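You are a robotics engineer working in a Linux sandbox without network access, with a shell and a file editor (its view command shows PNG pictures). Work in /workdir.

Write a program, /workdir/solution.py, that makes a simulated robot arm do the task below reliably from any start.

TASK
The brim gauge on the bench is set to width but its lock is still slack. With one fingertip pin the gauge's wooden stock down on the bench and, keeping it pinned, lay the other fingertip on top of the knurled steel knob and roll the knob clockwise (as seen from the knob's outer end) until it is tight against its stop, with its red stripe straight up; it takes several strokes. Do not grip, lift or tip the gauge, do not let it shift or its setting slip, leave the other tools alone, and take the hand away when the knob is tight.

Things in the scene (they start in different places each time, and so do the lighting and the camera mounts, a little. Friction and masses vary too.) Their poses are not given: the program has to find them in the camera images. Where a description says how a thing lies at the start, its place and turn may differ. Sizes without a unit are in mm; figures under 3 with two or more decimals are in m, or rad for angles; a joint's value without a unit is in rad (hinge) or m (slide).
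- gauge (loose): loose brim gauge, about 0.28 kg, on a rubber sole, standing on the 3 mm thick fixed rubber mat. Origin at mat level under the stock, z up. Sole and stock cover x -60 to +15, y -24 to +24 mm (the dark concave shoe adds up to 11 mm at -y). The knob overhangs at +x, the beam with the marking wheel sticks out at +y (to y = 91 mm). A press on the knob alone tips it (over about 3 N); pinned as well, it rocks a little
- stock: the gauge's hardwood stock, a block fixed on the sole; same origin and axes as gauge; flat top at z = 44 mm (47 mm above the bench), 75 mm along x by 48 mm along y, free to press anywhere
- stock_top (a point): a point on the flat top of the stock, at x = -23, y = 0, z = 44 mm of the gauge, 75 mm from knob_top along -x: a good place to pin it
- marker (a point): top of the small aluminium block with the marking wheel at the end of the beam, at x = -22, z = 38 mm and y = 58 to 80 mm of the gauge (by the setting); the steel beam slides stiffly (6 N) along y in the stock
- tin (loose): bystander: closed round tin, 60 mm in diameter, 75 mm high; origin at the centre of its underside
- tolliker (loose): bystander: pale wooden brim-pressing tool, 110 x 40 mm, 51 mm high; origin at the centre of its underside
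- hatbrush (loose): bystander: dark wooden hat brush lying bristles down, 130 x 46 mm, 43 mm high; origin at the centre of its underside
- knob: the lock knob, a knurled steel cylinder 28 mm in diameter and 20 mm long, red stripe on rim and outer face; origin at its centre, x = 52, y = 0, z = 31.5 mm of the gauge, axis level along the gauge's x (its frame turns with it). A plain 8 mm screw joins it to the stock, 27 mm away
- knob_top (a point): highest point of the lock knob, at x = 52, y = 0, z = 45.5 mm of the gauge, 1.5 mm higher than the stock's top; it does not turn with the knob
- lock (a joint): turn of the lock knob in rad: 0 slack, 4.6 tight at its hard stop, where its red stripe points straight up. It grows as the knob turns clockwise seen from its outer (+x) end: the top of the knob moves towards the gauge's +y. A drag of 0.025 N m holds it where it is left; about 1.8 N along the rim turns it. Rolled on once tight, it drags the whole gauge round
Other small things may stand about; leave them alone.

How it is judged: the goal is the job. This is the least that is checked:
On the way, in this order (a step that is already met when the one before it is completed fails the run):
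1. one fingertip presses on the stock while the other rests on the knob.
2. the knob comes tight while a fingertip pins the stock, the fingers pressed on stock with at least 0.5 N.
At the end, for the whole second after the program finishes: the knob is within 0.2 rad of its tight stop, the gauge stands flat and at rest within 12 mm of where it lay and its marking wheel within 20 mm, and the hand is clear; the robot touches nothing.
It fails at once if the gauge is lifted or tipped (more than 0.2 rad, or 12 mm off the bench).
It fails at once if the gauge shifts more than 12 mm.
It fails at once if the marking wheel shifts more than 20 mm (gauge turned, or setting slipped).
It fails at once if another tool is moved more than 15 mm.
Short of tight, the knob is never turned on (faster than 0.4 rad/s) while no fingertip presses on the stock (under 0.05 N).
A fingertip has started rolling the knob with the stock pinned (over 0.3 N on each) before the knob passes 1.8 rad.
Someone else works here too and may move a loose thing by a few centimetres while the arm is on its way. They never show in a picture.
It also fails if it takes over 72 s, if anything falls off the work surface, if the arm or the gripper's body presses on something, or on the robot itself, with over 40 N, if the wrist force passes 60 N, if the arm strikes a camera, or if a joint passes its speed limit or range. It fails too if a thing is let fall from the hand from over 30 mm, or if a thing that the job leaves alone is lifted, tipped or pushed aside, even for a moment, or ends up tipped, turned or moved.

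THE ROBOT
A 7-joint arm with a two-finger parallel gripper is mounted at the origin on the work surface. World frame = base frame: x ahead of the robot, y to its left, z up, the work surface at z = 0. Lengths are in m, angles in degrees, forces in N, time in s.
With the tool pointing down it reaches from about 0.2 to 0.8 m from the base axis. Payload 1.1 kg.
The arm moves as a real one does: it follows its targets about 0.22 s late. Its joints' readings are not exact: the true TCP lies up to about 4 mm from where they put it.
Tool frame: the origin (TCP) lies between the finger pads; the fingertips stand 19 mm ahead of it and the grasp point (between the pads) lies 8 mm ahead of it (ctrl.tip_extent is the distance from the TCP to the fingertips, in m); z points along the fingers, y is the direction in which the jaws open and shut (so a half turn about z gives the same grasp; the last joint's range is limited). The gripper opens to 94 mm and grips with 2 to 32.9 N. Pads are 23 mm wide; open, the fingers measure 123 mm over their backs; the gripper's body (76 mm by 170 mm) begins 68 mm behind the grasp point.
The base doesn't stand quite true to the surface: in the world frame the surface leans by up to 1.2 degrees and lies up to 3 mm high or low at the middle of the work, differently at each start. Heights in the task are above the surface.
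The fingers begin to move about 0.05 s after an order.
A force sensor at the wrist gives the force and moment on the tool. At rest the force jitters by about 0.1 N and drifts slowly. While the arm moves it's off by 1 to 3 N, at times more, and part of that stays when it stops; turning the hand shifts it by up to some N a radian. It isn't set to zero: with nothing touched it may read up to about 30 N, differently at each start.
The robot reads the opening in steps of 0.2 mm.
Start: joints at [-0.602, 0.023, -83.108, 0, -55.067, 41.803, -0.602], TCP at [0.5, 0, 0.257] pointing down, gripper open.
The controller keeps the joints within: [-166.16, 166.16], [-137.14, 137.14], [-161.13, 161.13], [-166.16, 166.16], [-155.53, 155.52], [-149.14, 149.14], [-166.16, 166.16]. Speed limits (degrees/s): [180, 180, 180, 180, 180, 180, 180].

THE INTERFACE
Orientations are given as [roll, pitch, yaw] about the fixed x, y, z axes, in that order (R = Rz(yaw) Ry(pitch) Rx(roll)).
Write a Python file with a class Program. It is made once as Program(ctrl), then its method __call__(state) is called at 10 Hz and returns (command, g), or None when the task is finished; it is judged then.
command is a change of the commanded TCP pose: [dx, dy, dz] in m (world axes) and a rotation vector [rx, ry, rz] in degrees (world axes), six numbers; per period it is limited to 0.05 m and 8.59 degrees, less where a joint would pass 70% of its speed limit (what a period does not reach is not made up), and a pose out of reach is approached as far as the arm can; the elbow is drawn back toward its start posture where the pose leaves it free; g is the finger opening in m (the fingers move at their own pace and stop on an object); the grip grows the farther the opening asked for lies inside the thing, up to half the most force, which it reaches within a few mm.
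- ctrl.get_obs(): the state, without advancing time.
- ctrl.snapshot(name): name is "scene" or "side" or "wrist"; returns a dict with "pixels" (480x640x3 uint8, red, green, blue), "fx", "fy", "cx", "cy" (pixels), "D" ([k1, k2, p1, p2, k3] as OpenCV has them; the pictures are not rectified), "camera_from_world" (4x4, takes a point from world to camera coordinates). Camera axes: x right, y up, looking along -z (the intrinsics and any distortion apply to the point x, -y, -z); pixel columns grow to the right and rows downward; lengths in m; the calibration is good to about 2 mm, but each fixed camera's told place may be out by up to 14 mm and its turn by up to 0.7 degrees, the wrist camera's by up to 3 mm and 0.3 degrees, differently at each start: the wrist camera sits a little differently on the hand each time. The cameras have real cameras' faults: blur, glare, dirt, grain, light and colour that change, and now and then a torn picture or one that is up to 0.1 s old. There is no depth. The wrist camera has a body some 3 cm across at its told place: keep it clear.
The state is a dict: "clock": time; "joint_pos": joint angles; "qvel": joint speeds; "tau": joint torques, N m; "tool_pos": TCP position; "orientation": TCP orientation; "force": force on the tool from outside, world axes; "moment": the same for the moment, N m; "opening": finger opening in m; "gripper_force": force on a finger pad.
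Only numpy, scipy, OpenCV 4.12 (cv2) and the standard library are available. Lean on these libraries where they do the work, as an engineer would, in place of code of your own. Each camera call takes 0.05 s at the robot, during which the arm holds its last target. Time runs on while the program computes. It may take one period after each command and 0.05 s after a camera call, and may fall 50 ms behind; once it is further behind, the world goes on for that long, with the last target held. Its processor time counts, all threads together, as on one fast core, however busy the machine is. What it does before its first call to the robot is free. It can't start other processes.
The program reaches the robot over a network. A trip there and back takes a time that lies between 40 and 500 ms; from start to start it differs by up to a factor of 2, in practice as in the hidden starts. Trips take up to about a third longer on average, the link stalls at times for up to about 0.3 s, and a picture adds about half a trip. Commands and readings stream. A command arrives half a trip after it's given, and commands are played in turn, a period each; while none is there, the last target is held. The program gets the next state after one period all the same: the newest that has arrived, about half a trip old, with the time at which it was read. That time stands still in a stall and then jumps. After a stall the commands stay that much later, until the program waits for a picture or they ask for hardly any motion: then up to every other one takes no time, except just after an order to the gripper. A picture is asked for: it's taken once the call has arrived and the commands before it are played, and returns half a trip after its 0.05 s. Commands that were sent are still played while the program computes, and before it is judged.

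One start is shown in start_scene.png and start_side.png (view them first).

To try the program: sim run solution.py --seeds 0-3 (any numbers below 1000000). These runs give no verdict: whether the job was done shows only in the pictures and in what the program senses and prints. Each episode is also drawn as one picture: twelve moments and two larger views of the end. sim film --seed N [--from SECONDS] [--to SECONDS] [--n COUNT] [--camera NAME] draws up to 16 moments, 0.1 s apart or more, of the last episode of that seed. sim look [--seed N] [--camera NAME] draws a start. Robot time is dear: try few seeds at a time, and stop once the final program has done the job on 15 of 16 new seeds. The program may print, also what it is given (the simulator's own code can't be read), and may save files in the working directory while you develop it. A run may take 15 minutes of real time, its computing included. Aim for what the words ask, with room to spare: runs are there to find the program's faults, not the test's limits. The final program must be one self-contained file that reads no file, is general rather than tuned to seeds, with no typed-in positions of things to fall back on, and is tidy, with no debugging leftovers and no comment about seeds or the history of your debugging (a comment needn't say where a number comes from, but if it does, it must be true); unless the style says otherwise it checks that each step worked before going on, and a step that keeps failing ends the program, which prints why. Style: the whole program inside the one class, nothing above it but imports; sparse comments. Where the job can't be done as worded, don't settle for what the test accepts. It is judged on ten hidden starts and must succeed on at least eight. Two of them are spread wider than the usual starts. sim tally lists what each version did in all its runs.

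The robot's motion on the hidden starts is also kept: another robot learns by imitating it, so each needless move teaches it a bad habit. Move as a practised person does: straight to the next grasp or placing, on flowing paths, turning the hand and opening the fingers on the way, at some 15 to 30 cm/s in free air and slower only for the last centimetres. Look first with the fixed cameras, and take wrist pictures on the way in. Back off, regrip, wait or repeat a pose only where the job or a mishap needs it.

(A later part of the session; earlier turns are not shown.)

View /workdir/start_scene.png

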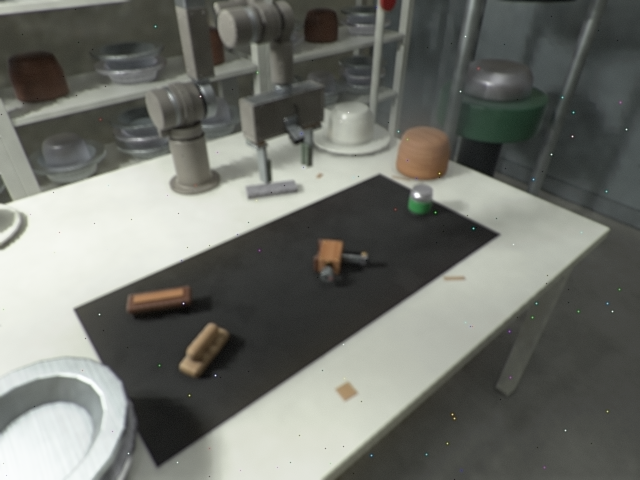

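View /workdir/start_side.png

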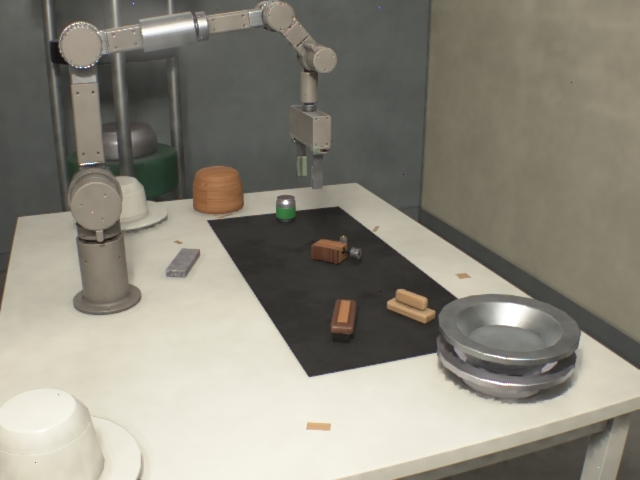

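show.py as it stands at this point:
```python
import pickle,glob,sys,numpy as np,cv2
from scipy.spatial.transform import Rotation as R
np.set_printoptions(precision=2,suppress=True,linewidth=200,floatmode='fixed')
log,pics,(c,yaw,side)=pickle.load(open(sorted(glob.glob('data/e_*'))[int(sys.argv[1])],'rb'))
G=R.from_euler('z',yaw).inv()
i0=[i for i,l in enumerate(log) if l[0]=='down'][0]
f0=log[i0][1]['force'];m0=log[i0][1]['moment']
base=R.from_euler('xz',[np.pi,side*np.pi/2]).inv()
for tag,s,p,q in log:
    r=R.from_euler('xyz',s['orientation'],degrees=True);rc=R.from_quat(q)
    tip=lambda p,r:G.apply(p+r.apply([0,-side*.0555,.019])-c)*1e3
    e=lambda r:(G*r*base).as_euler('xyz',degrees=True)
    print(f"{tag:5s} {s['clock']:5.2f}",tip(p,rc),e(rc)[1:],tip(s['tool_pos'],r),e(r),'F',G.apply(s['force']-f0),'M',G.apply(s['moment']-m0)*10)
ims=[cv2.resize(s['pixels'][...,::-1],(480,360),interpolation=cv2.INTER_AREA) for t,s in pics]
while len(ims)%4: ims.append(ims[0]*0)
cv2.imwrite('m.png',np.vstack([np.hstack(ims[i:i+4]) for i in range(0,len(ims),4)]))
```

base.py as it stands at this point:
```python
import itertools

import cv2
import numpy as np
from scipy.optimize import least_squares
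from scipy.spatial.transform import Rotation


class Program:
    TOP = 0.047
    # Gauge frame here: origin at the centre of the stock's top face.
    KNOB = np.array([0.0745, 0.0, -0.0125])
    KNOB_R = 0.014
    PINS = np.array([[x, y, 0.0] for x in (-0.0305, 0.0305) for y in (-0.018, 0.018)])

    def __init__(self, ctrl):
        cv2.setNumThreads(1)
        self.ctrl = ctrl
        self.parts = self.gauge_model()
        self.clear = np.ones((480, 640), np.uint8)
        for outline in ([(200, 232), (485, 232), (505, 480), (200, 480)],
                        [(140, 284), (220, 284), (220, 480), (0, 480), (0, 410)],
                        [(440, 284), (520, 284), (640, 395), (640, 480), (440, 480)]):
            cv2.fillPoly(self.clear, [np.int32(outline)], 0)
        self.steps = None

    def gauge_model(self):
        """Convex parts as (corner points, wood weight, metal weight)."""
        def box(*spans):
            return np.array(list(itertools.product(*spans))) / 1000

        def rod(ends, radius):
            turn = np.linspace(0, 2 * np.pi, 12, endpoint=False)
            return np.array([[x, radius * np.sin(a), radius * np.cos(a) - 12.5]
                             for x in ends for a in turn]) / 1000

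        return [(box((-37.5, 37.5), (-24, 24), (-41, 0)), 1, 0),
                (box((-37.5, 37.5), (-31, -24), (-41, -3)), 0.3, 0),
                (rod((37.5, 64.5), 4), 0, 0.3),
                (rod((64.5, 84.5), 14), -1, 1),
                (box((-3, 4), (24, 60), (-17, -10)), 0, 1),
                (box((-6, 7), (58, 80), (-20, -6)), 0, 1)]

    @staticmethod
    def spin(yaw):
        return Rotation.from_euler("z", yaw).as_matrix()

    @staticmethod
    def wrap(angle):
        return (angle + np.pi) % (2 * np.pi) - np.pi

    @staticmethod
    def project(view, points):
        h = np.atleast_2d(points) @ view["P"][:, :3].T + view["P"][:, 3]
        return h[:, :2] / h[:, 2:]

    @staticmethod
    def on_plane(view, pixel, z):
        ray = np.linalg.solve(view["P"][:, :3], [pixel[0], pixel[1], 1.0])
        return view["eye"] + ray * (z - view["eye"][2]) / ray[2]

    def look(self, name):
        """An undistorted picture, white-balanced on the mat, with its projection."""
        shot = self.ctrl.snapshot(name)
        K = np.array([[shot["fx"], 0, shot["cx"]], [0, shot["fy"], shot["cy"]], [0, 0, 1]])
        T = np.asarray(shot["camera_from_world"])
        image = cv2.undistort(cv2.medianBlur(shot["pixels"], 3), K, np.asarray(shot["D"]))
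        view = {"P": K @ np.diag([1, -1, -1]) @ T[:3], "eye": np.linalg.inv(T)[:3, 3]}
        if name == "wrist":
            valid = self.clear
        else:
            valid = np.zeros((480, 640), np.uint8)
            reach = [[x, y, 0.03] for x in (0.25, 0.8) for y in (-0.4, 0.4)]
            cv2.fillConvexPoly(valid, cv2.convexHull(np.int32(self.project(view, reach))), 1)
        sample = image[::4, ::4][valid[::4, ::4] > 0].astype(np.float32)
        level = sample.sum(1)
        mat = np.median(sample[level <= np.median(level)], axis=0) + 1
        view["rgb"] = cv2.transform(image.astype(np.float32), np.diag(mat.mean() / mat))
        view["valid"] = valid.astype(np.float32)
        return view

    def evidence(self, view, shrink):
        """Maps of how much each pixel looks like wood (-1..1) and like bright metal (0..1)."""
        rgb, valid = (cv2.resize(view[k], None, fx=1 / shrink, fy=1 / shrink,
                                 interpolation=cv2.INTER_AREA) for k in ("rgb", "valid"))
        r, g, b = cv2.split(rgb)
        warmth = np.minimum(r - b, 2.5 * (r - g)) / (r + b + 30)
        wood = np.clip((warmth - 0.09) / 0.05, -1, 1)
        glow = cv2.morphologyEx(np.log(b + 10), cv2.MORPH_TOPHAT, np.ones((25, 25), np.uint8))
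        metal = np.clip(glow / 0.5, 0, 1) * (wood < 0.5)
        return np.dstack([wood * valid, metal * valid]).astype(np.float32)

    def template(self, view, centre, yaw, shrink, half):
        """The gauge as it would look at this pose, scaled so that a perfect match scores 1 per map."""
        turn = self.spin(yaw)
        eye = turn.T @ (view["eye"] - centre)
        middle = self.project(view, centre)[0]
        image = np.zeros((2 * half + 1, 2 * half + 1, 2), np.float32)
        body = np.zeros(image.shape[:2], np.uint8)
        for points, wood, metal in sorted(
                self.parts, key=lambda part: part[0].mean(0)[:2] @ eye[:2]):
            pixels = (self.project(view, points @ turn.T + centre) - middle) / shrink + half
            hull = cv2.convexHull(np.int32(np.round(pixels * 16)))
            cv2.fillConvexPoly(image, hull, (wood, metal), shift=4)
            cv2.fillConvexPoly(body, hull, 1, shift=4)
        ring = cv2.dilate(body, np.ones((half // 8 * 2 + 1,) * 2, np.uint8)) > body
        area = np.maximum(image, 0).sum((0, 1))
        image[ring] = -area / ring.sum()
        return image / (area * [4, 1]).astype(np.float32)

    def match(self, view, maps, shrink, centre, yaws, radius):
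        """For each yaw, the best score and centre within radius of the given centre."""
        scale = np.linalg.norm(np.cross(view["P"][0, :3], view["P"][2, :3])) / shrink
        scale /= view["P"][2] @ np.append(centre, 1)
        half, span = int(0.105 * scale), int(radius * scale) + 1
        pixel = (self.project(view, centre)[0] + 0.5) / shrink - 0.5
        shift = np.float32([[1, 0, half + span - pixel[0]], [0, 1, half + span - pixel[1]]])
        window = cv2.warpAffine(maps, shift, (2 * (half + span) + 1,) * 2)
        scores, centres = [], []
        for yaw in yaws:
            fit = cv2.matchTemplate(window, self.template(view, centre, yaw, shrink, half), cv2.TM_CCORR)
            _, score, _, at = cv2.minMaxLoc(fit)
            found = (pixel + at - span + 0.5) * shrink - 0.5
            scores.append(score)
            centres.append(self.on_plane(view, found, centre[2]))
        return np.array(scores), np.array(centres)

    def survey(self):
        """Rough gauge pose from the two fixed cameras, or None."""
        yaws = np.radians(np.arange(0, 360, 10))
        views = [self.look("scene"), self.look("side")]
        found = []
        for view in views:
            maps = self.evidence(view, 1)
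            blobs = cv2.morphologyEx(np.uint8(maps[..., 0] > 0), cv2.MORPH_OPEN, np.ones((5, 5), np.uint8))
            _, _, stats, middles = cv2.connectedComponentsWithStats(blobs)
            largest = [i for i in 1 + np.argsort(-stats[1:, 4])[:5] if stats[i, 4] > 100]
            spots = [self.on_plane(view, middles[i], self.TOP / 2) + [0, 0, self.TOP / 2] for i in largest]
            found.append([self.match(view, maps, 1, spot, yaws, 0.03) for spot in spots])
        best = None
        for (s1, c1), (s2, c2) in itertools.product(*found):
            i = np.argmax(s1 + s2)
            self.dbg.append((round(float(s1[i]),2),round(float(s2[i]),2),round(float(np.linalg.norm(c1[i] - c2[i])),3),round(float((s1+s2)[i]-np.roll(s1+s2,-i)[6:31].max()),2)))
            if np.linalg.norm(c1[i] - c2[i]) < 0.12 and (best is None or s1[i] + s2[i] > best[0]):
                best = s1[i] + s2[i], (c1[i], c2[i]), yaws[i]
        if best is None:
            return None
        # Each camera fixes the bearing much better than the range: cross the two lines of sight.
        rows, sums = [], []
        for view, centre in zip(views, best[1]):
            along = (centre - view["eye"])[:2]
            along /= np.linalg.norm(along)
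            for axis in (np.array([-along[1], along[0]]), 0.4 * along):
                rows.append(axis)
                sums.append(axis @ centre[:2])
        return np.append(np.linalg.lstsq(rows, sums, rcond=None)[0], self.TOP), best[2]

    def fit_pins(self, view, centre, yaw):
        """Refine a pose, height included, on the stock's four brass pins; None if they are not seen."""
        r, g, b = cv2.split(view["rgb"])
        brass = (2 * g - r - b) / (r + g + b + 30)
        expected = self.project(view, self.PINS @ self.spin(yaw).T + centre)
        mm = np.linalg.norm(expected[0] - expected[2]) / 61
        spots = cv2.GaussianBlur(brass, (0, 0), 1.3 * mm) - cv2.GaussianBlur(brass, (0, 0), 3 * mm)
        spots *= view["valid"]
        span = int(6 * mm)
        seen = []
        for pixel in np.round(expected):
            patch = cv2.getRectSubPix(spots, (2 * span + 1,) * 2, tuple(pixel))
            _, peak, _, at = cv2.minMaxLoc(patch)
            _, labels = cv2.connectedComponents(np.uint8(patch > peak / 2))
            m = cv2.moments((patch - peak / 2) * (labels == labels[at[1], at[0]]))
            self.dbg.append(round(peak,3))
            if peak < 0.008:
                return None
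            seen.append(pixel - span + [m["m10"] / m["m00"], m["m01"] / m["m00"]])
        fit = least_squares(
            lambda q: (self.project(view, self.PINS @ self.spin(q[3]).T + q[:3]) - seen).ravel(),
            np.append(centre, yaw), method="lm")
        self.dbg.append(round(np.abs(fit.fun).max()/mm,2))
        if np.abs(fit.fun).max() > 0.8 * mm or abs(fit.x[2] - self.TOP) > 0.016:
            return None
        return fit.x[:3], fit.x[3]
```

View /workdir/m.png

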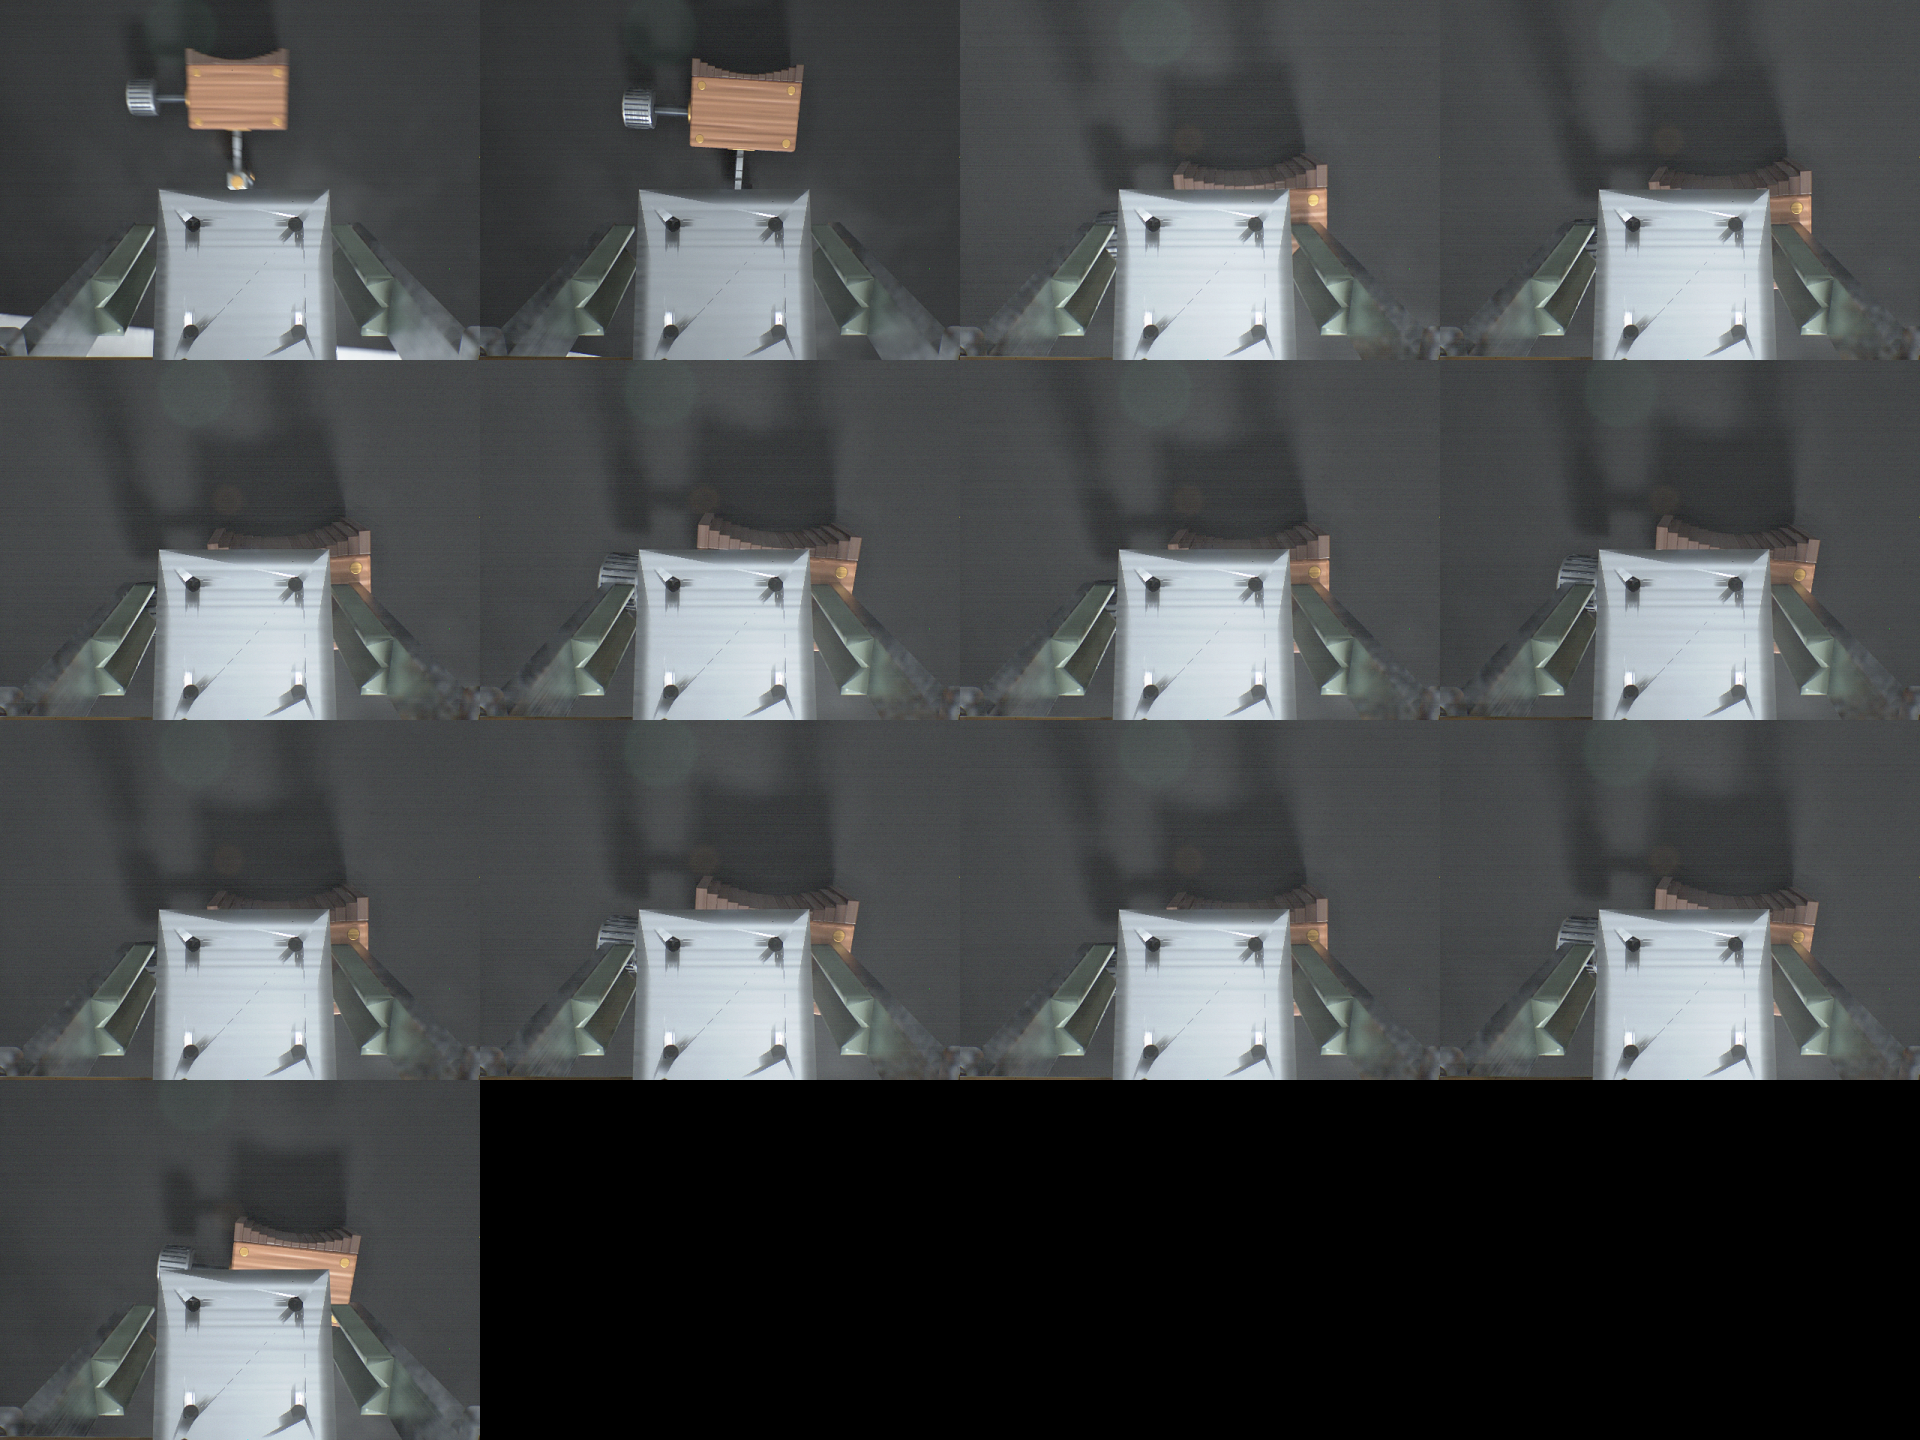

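```bash
cd /workdir; cat > fit.py <<'E'
import pickle,glob,sys,numpy as np
from scipy.spatial.transform import Rotation as R
np.set_printoptions(precision=4,suppress=True,linewidth=200)
log,pics,(c,yaw,side)=pickle.load(open(sorted(glob.glob('data/e_*'))[-1],'rb'))
i0=[i for i,l in enumerate(log) if l[0]=='down'][20]
f0=np.mean([l[1]['force'] for l in log[i0-5:i0]],0);m0=np.mean([l[1]['moment'] for l in log[i0-5:i0]],0)
F=[];M=[]
for tag,s,p,q in log[i0:]:
    r=R.from_euler('xyz',s['orientation'],degrees=True).inv()
    F.append(r.apply(s['force']-f0));M.append(r.apply(s['moment']-m0))
F=np.array(F);M=np.array(M)
for k in range(3):
    x=np.linalg.lstsq(F,M[:,k],rcond=None)[0];print(k,x,(F@x-M[:,k]).std())
x=np.linalg.lstsq(F,M[:,0],rcond=None)[0]
print(((F@x-M[:,0])/.1).round(1))
print(F[-8:],M[-8:])
print(np.array([l[1]['joint_pos'] for l in log[80:130:3]]))
print([round(l[1]['opening']*1e3,1) for l in log[::10]])
E
python3 fit.py
```

View /workdir/pics/film_14_1.png

```text
0 [-0.0002 -0.1954 -0.055 ] 0.04027547864803566
1 [ 0.1902 -0.0013 -0.0105] 0.05076418564907551
2 [ 0.0624  0.0017 -0.0018] 0.03597488144092431
[ 0.2 -0.1 -0.2  0.  -0.   0.2 -0.1 -0.1 -0.3  0.1 -0.2  0.1  0.3  0.1 -0.2 -0.1  0.1  0.1 -0.1  0.1  0.1  0.2  0.1  0.   0.1 -0.   0.1  0.2  0.2  0.2  0.   0.2  0.4  0.2  0.2  0.1  0.   0.5 -0.
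 -0.   0.2  0.3 -0.1  0.2 -0.2  0.8  0.3  0.3 -0.   0.7 -0.7 -0.5  0.3  0.2 -0.2 -0.6 -0.1 -0.3  0.3 -0.3 -0.1  0.4 -0.1 -0.3 -0.1 -0.1 -0.4 -0.3  0.4 -0.3  0.   0.5 -0.9  0.2 -0.8  0.5  0.1  0.3
  0.2 -0.1  0.6  0.4  0.1  0.2 -0.3 -0.1  0.1 -0.   0.1  0.1  1.   0.9  0.2  0.4  0.8 -0.2  0.2 -0.7  0.1  0.3  0.  -0.1 -1.  -0.3 -0.2 -0.3 -0.5 -0.1  0.  -0.1 -0.8 -0.2 -0.3 -0.4 -0.6 -1.2 -0.3
 -0.5 -0.3 -0.4  0.3 -0.2  0.5  0.1 -0.2  0.1  0.7  0.6  1.1  0.6  0.6  0.2  0.6  0.9  0.6  0.7  0.5  0.3  0.1 -0.7  0.4 -0.6 -0.  -0.1  0.4  0.7  0.2 -0.2 -0.7  0.1 -0.5 -0.4 -0.4 -0.1  0.1  0.1
 -0.  -0.5  0.2 -0.3 -0.2 -0.8  0.3 -0.1  0.  -0.4 -1.   0.5 -0.3  0.6  0.5  0.2  0.3  0.3 -0.3  0.2  0.4  0.5  0.4  0.1  0.   0.1 -0.4  0.5  0.4  0.5  0.1  0.2 -0.3  0.3 -0.1 -0.1 -0.2 -0.4 -0.4
 -0.  -0.2 -0.2 -0.3 -0.4 -0.   0.3  0.2 -0.2  0.4  0.1 -0.  -0.2  0.1 -0.9 -1.  -0.1  0.2 -0.7 -0.9 -1.2]
[[ -1.468   -0.1055 -16.7975]
 [ -4.0928  -0.8998  -4.3745]
 [ -0.1631   0.2441   0.8532]
 [  0.1276   0.1544  -0.425 ]
 [ -0.3622  -0.1589   0.1021]
 [ -1.0267   0.4541  -0.3547]
 [ -1.1725   0.4499  -0.1681]
 [ -0.8827   0.5366   0.1431]] [[ 0.9351 -0.0346 -0.0048]
 [ 0.5028 -0.5228 -0.1463]
 [ 0.0026  0.0326 -0.0021]
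 [ 0.0063 -0.0225 -0.0046]
 [ 0.0056 -0.0253  0.0003]
 [ 0.002  -0.019   0.0036]
 [ 0.0078 -0.015   0.0012]
 [ 0.0083 -0.0116 -0.0045]]
[[  4.1618  21.2945 -82.8971   3.7631 -42.9364  32.5716   2.1107]
 [  4.1641  21.295  -82.8966   3.759  -42.9359  32.5715   2.1143]
 [  4.1638  21.2915 -82.9004   3.7574 -42.9585  32.6119   1.354 ]
 [  4.1643  21.2709 -82.9338   3.7524 -43.0914  32.6745  -0.4798]
 [  4.1641  21.0901 -83.1576   3.7184 -43.1063  32.6616  -2.5373]
 [  4.1643  20.8987 -83.3938   3.717  -43.1326  32.6474  -4.6615]
 [  4.1638  20.6987 -83.6378   3.6764 -43.1959  32.5885  -6.8255]
 [  4.1635  20.5946 -83.7637   3.6749 -43.2281  32.5553  -7.8794]
 [  4.1342  20.5881 -83.7587   3.7663 -43.3019  32.5595  -8.5351]
 [  3.3806  20.5536 -83.7326   4.9349 -43.3241  32.7128  -9.6159]
 [  3.1652  20.5558 -83.7096   5.273  -43.325   32.779   -9.8736]
 [  3.1575  20.5727 -83.6771   5.3347 -43.2424  32.6152  -7.8814]
 [  3.1567  20.7004 -83.544    5.3402 -43.0183  32.5113  -4.8041]
 [  3.155   20.8946 -83.3256   5.336  -42.8406  32.4601  -1.8043]
 [  3.1541  21.0041 -83.2021   5.3331 -42.748   32.4294  -0.1572]
 [  3.178   21.0479 -83.1615   5.2338 -42.7105  32.4036   0.5745]
 [  3.9176  21.1504 -83.1122   4.0349 -42.6528  32.3727   1.6869]]
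[94.1, 82.0, 82.0, 82.0, 82.0, 82.0, 82.0, 82.0, 82.0, 82.0, 82.0, 82.0, 82.0, 82.0, 82.0, 82.0, 82.0, 82.0, 82.0, 82.0, 82.0, 82.0, 82.0, 82.0, 82.0, 82.0]
```

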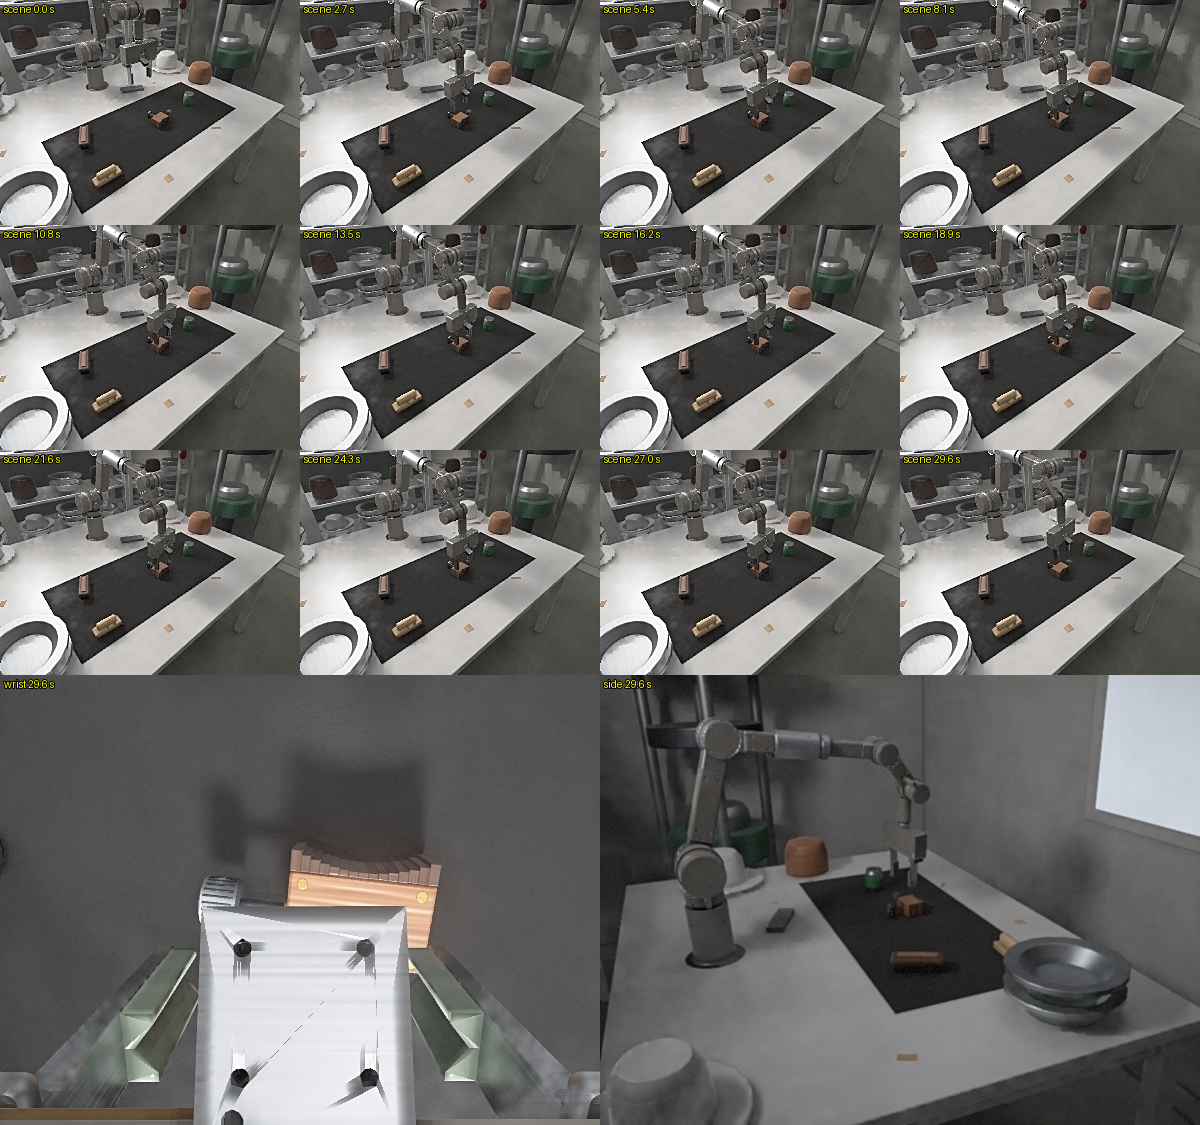

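```bash
cd /workdir; python3 - <<'E'
b=open('base.py').read()
head=b[:b.index('class Program')]
vis=b[b.index('    def gauge_model'):b.index('    def survey')]
top='''class Program:
    """Pins the brim gauge with one fingertip and rolls its lock knob tight with the other.

    The gauge frame used here has the task's axes and its origin at the centre of the stock's top.
    """

    TOP = 0.047
    KNOB = np.array([0.0745, 0.0, -0.0125])
    KNOB_RADIUS = 0.014
    PINS = np.array([[x, y, 0.0] for x in (-0.0305, 0.0305) for y in (-0.018, 0.018)])

    OPENING = 0.082
    HEEL = 0.0555  # tool axis to the outer edge of a fingertip: the hand pivots on that edge
    PIVOT = np.array([-0.033, 0.0, 0.0])
    SPAN = 0.1  # pivot to the other fingertip
    SENSOR = 0.195  # force sensor to the fingertips

    HOVER = 0.008
    SWING = 0.1
    TILT = 0.06
    PIN_FORCE = 11.0
    KNOB_FORCE = 5.0

    class Failed(Exception):
        pass

    def __init__(self, ctrl):
        cv2.setNumThreads(1)
        self.ctrl = ctrl
        self.parts = self.gauge_model()
        self.clear = np.ones((480, 640), np.uint8)  # wrist pixels that the hand does not cover
        for outline in ([(200, 232), (485, 232), (505, 480), (200, 480)],
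                        [(155, 284), (220, 284), (220, 480), (0, 480), (0, 420)],
                        [(440, 284), (505, 284), (640, 405), (640, 480), (440, 480)]):
            cv2.fillPoly(self.clear, [np.int32(outline)], 0)
        self.state = self.pos = self.rot = None
        self.centre, self.yaw, self.side = None, 0.0, 1
        self.zero = None
        self.offset, self.swing, self.tilt = np.zeros(3), 0.0, 0.0
        self.anchor = None
        self.steps = self.job()

    def __call__(self, state):
        self.state = state
        if self.pos is None:
            self.pos, self.rot = self.measured_pose()
        target = next(self.steps, None)
        if target is None:
            return None
        pos, rot = target
        command = np.append(pos - self.pos, (rot * self.rot.inv()).as_rotvec(degrees=True))
        self.pos, self.rot = pos, rot
        return command, self.OPENING

    # ---- the job

    def job(self):
        try:
            self.survey()
            yield from self.find()
            for _ in range(3):
                yield from self.approach()
                yield from self.pin()
                yield from self.tighten()
                yield from self.withdraw()
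                view = yield from self.find()
                stripe = self.stripe_angle(view)
                if stripe is not None and abs(stripe) < 0.15:
                    print(f"Knob tight: its stripe is {stripe:+.2f} rad from straight up.")
                    return
                print('stripe',stripe); return
            raise self.Failed("the red stripe did not come to the top")
        except self.Failed as reason:
            print(f"Stopped: {reason}.")
            yield from self.withdraw()

    def find(self):
        """Fix the gauge's pose from a wrist picture; returns that picture."""
        yaws = np.radians(np.arange(0, 360, 10))
        for attempt in range(5):
            yield from self.travel(*self.viewpoint(0.09 + 0.02 * (attempt // 2)))
            yield from self.hold(2)
            view = self.look("wrist")
            maps = self.evidence(view, 4)
            scores, centres = self.match(view, maps, 4, self.centre, self.yaw + yaws, 0.075)
            i = np.argmax(scores + 0.12 * np.cos(yaws))
            fine = self.yaw + yaws[i] + np.radians(np.arange(-6, 7, 2))
            scores, centres = self.match(view, maps, 4, centres[i], fine, 0.006)
            i = np.argmax(scores)
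            pose = self.fit_pins(view, centres[i], fine[i])
            print('find',self.state['clock'],scores[i],centres[i]-self.centre,self.wrap(fine[i]-self.yaw),pose)
            if pose is not None:
                self.adopt(*pose)
                return view
            if scores[i] > 0.3:
                self.adopt(centres[i], fine[i])
            else:
                self.survey()
        raise self.Failed("the wrist camera could not make out the gauge")

    def approach(self):
        """Bring the fingertips just over stock and knob, and check that the gauge is still there."""
        for _ in range(3):
            self.offset, self.swing, self.tilt = np.array([0, 0, self.HOVER]), -self.SWING, self.TILT
            pos, rot = self.stance()
            yield from self.travel(pos, rot, via=pos + [0, 0, 0.03])
            yield from self.hold(2)
            view = self.look("wrist")
            scores, centres = self.match(view, self.evidence(view, 4), 4, self.centre, [self.yaw], 0.02)
            print('hover',self.state['clock'],scores[0],(centres[0]-self.centre)*1e3)
            if scores[0] > 0.03 and np.linalg.norm(centres[0] - self.centre) < 0.005:
                return
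            yield from self.find()
        raise self.Failed("the gauge was not where it had just been seen")

    def pin(self):
        """Lower the hand, knob side raised, until one fingertip presses on the stock."""
        readings = []
        while len(readings) < 3 or self.loads()["pin"] < 2.0:
            if len(readings) < 3:
                readings.append(np.append(self.state["force"], self.state["moment"]))
                self.zero = np.mean(readings, axis=0)
            if self.offset[2] < -0.012:
                raise self.Failed("the fingertip did not meet the stock")
            self.offset[2] -= 0.0006
            yield self.stance()
        self.anchor = self.measured_pivot()

    def tighten(self):
        """Stroke the knob until it is felt to stop."""
        contact = None
        for stroke in range(4):
            self.tag='lower'
            while self.loads()["knob"] < 2.0:
                if self.tilt < -0.04:
                    raise self.Failed("the fingertip did not meet the knob")
                self.tilt -= 0.004
                yield self.press()
            self.tag='roll'
            while self.swing < self.SWING:
                self.swing += 0.0125
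                yield self.press(self.KNOB_FORCE)
            yield self.press(self.KNOB_FORCE)
            contact = self.tilt
            if stroke == 3:
                break
            self.tag='back'
            for i in range(1, 12):
                self.tilt = contact + 0.045 * self.ease(i / 4) - 0.025 * self.ease((i - 8) / 3)
                self.swing = self.SWING * (1 - 2 * self.ease((i - 2) / 9))
                yield self.press()

    def withdraw(self):
        """Raise the knob finger first, then take the hand up and back."""
        self.tag='away'
        if self.anchor is not None:
            for _ in range(4):
                self.tilt += 0.011
                yield self.press()
            self.anchor = None
        if self.zero is not None:
            self.zero = None
            yield from self.travel(*self.viewpoint(0.09), via=self.pos + [0, 0, 0.06])

    # ---- touch

    def loads(self):
        """Fingertip forces: down on stock and knob, along the knob's rim, and level in gauge axes."""
        force = self.state["force"] - self.zero[:3]
        rot = self.measured_pose()[1]
        arm = rot.apply([0, -self.side * self.HEEL, self.SENSOR])
        moment = self.state["moment"] - self.zero[3:] - np.cross(arm, force)
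        knob = -moment @ self.spin(self.yaw + self.swing)[:, 1] / self.SPAN
        return {"pin": force[2] - knob, "knob": knob, "rim": -moment[2] / self.SPAN,
                "level": force[:2] @ self.spin(self.yaw)[:2, :2]}

    def press(self, knob_force=None):
        """One period of force control; the pin is also eased sideways so that it does not slide."""
        loads = self.loads()
        self.offset[2] += np.clip(2e-5 * (loads["pin"] - self.PIN_FORCE), -2e-4, 6e-4)
        drift = self.measured_pivot() - self.anchor
        shear = loads["level"] + [0, 0.7 * loads["rim"]]
        self.offset[:2] += np.clip(2e-5 * shear - 0.04 * drift[:2], -2e-4, 2e-4)
        if knob_force is not None:
            self.tilt += np.clip(4e-4 * (loads["knob"] - knob_force), -0.003, 0.003)
        return self.stance()

    # ---- motion

    def measured_pose(self):
        return (np.array(self.state["tool_pos"]),
                Rotation.from_euler("xyz", self.state["orientation"], degrees=True))

    def measured_pivot(self):
        pos, rot = self.measured_pose()
        pivot = pos + rot.apply([0, -self.side * self.HEEL, self.ctrl.tip_extent])
        return (pivot - self.centre) @ self.spin(self.yaw)

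    def adopt(self, centre, yaw):
        """Take a new gauge pose and give the knob to the finger that needs the lesser turn."""
        self.centre, self.yaw = centre, yaw
        self.side = 1 if self.rot.apply([0, 1, 0]) @ self.spin(yaw)[:, 0] > 0 else -1

    def hand_pose(self, offset, swing, tilt):
        """TCP pose with the pivot at an offset from its place on the stock, swung and tilted about it."""
        pivot = self.centre + self.spin(self.yaw) @ (self.PIVOT + offset)
        turn = Rotation.from_euler("yz", [-tilt, self.yaw + swing])
        down = Rotation.from_euler("xz", [np.pi, self.side * np.pi / 2])
        return pivot + turn.apply([self.HEEL, 0, self.ctrl.tip_extent]), turn * down

    def stance(self):
        return self.hand_pose(self.offset, self.swing, self.tilt)

    def viewpoint(self, height):
        """A pose from which the wrist camera sees the whole stock past its own housing."""
        return self.hand_pose([-0.01, self.side * 0.062, height], 0, 0)

    @staticmethod
    def ease(s):
        return (1 - np.cos(np.pi * np.clip(s, 0, 1))) / 2

    def travel(self, pos, rot, via=None):
        """A smooth move, bent towards via if that is given."""
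        start, first = self.pos, self.rot
        via = (start + pos) / 2 if via is None else via
        turn = (rot * first.inv()).as_rotvec()
        length = np.linalg.norm(via - start) + np.linalg.norm(pos - via)
        if length < 0.004 and np.linalg.norm(turn) < 0.05:
            return
        count = int(np.ceil(10 * max(length / 0.17, np.linalg.norm(turn) / 0.92, 0.4)))
        for i in range(1, count + 1):
            s = self.ease(i / count)
            yield ((1 - s) ** 2 * start + 2 * s * (1 - s) * via + s ** 2 * pos,
                   Rotation.from_rotvec(s * turn) * first)

    def hold(self, periods):
        for _ in range(periods):
            yield self.pos, self.rot

    # ---- sight

'''
rest=b[b.index('    def survey'):]
import re
rest=''.join(l for l in rest.splitlines(True) if 'self.dbg' not in l)
rest=rest.replace('''        if best is None:
            return None
''','''        if best is None:
            raise self.Failed("the fixed cameras did not show the gauge")
        print('survey',best[0])
''').replace('return np.append(np.linalg.lstsq(rows, sums, rcond=None)[0], self.TOP), best[2]','self.adopt(np.append(np.linalg.lstsq(rows, sums, rcond=None)[0], self.TOP), best[2])')
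rest+='''
    def stripe_angle(self, view):
        """The red stripe's angle from straight up (negative short of tight), or None if it is not seen."""
        angles = np.linspace(-1.3, 1.3, 105)
        along, angle = np.meshgrid(np.linspace(-0.007, 0.007, 15), angles)
        rim = np.dstack([along, self.KNOB_RADIUS * np.sin(angle), self.KNOB_RADIUS * np.cos(angle)])
        points = (rim.reshape(-1, 3) + self.KNOB) @ self.spin(self.yaw).T + self.centre
        pixels = np.float32(self.project(view, points)).reshape(len(angles), -1, 2)
        r, g, b = cv2.split(cv2.remap(view["rgb"], pixels, None, cv2.INTER_LINEAR))
        red = np.median((r - np.maximum(g, b)) / (r + 30), axis=1)
        print('red',red.max(),np.median(red))
        if red.max() - np.median(red) < 0.1:
            return None
        return np.average(angles, weights=np.maximum(red - (red.max() + np.median(red)) / 2, 0))
'''
open('solution.py','w').write(head+top+vis+rest)
E
cat > wrap.txt <<'E'

_P=Program
class Program(_P):
    def __init__(s,ctrl):
        s.log=[];s.pics=[];s.tag='-';s.views=[]
        np.set_printoptions(precision=4,suppress=True)
        class C:
            tip_extent=ctrl.tip_extent
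            get_obs=ctrl.get_obs
            def snapshot(_,n):
                x=ctrl.snapshot(n); s.pics.append((n,x,s.centre,s.yaw,s.state['clock'])); return x
        super().__init__(C())
    def __call__(s,st):
        r=super().__call__(st)
        ld=s.loads() if s.zero is not None else None
        fr=getattr(s.steps,'gi_yieldfrom',None); name=fr.__name__ if fr is not None else '-'
        s.log.append(dict(tag=s.tag,name=name,st=st,ld=ld,off=np.array(s.offset),sw=s.swing,tilt=s.tilt,c=s.centre,yaw=s.yaw,side=s.side,pos=s.pos))
        if r is None:
            import pickle,time,zlib
            h=zlib.crc32(s.log[0]['st']['force'].tobytes())%10000
            print('id',h)
            pickle.dump((s.log,s.pics),open(f'data/r_{time.time_ns()}_{h}.pkl','wb'))
        return r
E
cat > run.sh <<'E'
cat solution.py wrap.txt > dev.py; sim run dev.py --seeds $1
E
cat > show.py <<'E'
import pickle,glob,sys,numpy as np,cv2
from scipy.spatial.transform import Rotation as R
np.set_printoptions(precision=1,suppress=True,linewidth=200,floatmode='fixed')
def load(f):
    log,pics=pickle.load(open(f,'rb'));rows=[]
    for l in log:
        if l['ld'] is None: continue
        s=l['st'];G=R.from_euler('z',l['yaw']).inv();side=l['side']
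        r=R.from_euler('xyz',s['orientation'],degrees=True);base=R.from_euler('xz',[np.pi,side*np.pi/2]).inv()
        tip=G.apply(s['tool_pos']+r.apply([0,-side*.0555,.019])-l['c'])*1e3+[33,0,0]
        k=G.apply(s['tool_pos']+r.apply([0,side*.048,.019])-l['c'])*1e3
        e=(G*r*base).as_euler('xyz')*100
        rows.append(dict(t=s['clock'],tag=l['tag'],tip=tip,k=k,e=e,off=l['off']*1e3,sw=l['sw']*100,tilt=l['tilt']*100,side=side,**l['ld']))
    return rows,pics
def plot(rows,w=940,h=230):
    im=np.full((h,w,3),255,np.uint8);t0=rows[0]['t'];T=max(rows[-1]['t']-t0,20)
    Y=lambda v:int(h-60-v*6.5)
    for v in range(-5,26,5): cv2.line(im,(0,Y(v)),(w,Y(v)),(150,)*3 if v==0 else (225,)*3,1)
    for f,col in ((lambda r:r['pin'],(0,0,0)),(lambda r:r['knob'],(255,0,0)),(lambda r:r['rim'],(0,0,255)),(lambda r:r['k'][1]*.7,(0,170,0)),(lambda r:r['tip'][1],(0,170,255)),(lambda r:r['k'][2],(200,0,200))):
        cv2.polylines(im,[np.int32([[(r['t']-t0)/T*w,Y(f(r))] for r in rows])],False,col,1,cv2.LINE_AA)
    return im
if __name__=='__main__':
  fs=sorted(glob.glob('data/r_*'))
  if sys.argv[1]=='t':
    rows,pics=load([f for f in fs if f.endswith('_'+sys.argv[2]+'.pkl')][-1])
    for r in rows: print(f"{r['tag']:5s}{r['t']:6.2f} pin{r['pin']:5.1f} knob{r['knob']:5.1f} rim{r['rim']:5.1f}",r['level'],'cmd',r['off'],f"{r['tilt']:.1f} {r['sw']:.1f}",'tip',r['tip'],'k',r['k'][1:],r['e'])
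  else:
    out=[]
    for f in fs[-int(sys.argv[1]):]:
        rows,pics=load(f)
        w=[cv2.resize(p[1]['pixels'][:400,20:-20,::-1],(345,230),interpolation=cv2.INTER_AREA) for p in pics if p[0]=='wrist']
        w=(w+[w[0]*0]*3)[:3] if len(w)<3 else [w[0],w[1],w[-1]]
        im=plot(rows) if rows else np.zeros((230,940,3),np.uint8)
        cv2.putText(im,f[-8:-4]+(' side %d'%rows[0]['side'] if rows else ''),(780,15),0,.5,(0,0,0))
        out.append(np.hstack([im]+w))
    cv2.imwrite('m.png',np.vstack(out))
E
sh run.sh 1-3; python3 show.py 3
```

View /workdir/m.png

```text
seed 1: ran (9.34 s, 0.64 s of it while the program computed)
  peaks (forces smoothed over 0.04 s; joint_speed as a share of its limit): {'wrist_N': 1.04, 'joint_speed': 0.17}
  printed:
    survey 1.6493322849273682
    find 1.4667 0.9061494469642639 [-0.0054  0.0075 -0.    ] -0.03490658503988664 (array([0.5873, 0.0511, 0.0479]), np.float64(1.6930261512973603))
    hover 2.575 0.10700224339962006 [18.1385 20.8553  0.    ]
    find 3.6083 0.8418321013450623 [0.002  0.0002 0.    ] 0.03490658503988664 (array([0.5872, 0.051 , 0.0483]), np.float64(1.6908534647270321))
    hover 4.6917 0.10066084563732147 [16.7778 20.843  -0.    ]
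    find 5.7 0.8436243534088135 [ 0.002   0.0002 -0.    ] 0.03490658503988664 (array([0.5872, 0.051 , 0.0482]), np.float64(1.693546807457659))
    hover 6.8 0.1026700884103775 [18.3887 19.446   0.    ]
    find 7.8167 0.8547992706298828 [-0. -0.  0.] 0.0 (array([0.5872, 0.051 , 0.0483]), np.float64(1.69160290981793))
    Stopped: the gauge was not where it had just been seen.
    id 9801
seed 2: ran (26.57 s, 0.61 s of it while the program computed)
  peaks (forces smoothed over 0.04 s; joint_speed as a share of its limit): {'wrist_N': 29.15, 'joint_speed': 0.18}
  printed:
    survey 1.970785140991211
    find 1.6917 0.8946627378463745 [-0.0085 -0.0123 -0.    ] 0.10471975511965947 (array([ 0.5907, -0.0882,  0.0464]), np.float64(4.974211269872537))
    hover 2.6583 0.4342893958091736 [4.5724 2.1007 0.    ]
    find 3.575 0.7485479712486267 [0. 0. 0.] 0.0 (array([ 0.5907, -0.0881,  0.0466]), np.float64(4.973470737273355))
    hover 4.6667 0.4240495264530182 [6.1798 2.3496 0.    ]
    find 5.575 0.7691435813903809 [0. 0. 0.] 0.0 None
    find 5.95 0.7186501026153564 [-0.  0.  0.] 0.0 (array([ 0.5909, -0.088 ,  0.0467]), np.float64(4.974201500662457))
    hover 7.0167 0.4228643476963043 [ 3.2155  0.4327 -0.    ]
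    Stopped: the fingertip did not meet the knob.
    id 159
seed 3: ran (24.11 s, 0.54 s of it while the program computed)
  peaks (forces smoothed over 0.04 s; joint_speed as a share of its limit): {'wrist_N': 30.28, 'joint_speed': 0.44}
  printed:
    survey 1.9901783466339111
    find 1.7 0.9143523573875427 [-0.0028  0.0133 -0.    ] -0.03490658503988664 (array([0.4691, 0.0576, 0.0463]), np.float64(3.980721287491896))
    hover 2.7 0.4192851185798645 [ 1.069  -1.2114  0.    ]
    find 22.5167 0.9052530527114868 [-0.0045  0.0012  0.    ] 0.3839724354387517 (array([0.4642, 0.0594, 0.046 ]), np.float64(4.359086003507349))
    red 0.05097056 0.0004619607
    stripe None
    id 4603
seed 1 drawn, picture: /workdir/pics/film_17_1.png
seed 2 drawn, picture: /workdir/pics/film_17_2.png
seed 3 drawn, picture: /workdir/pics/film_17_3.png
3 run
```

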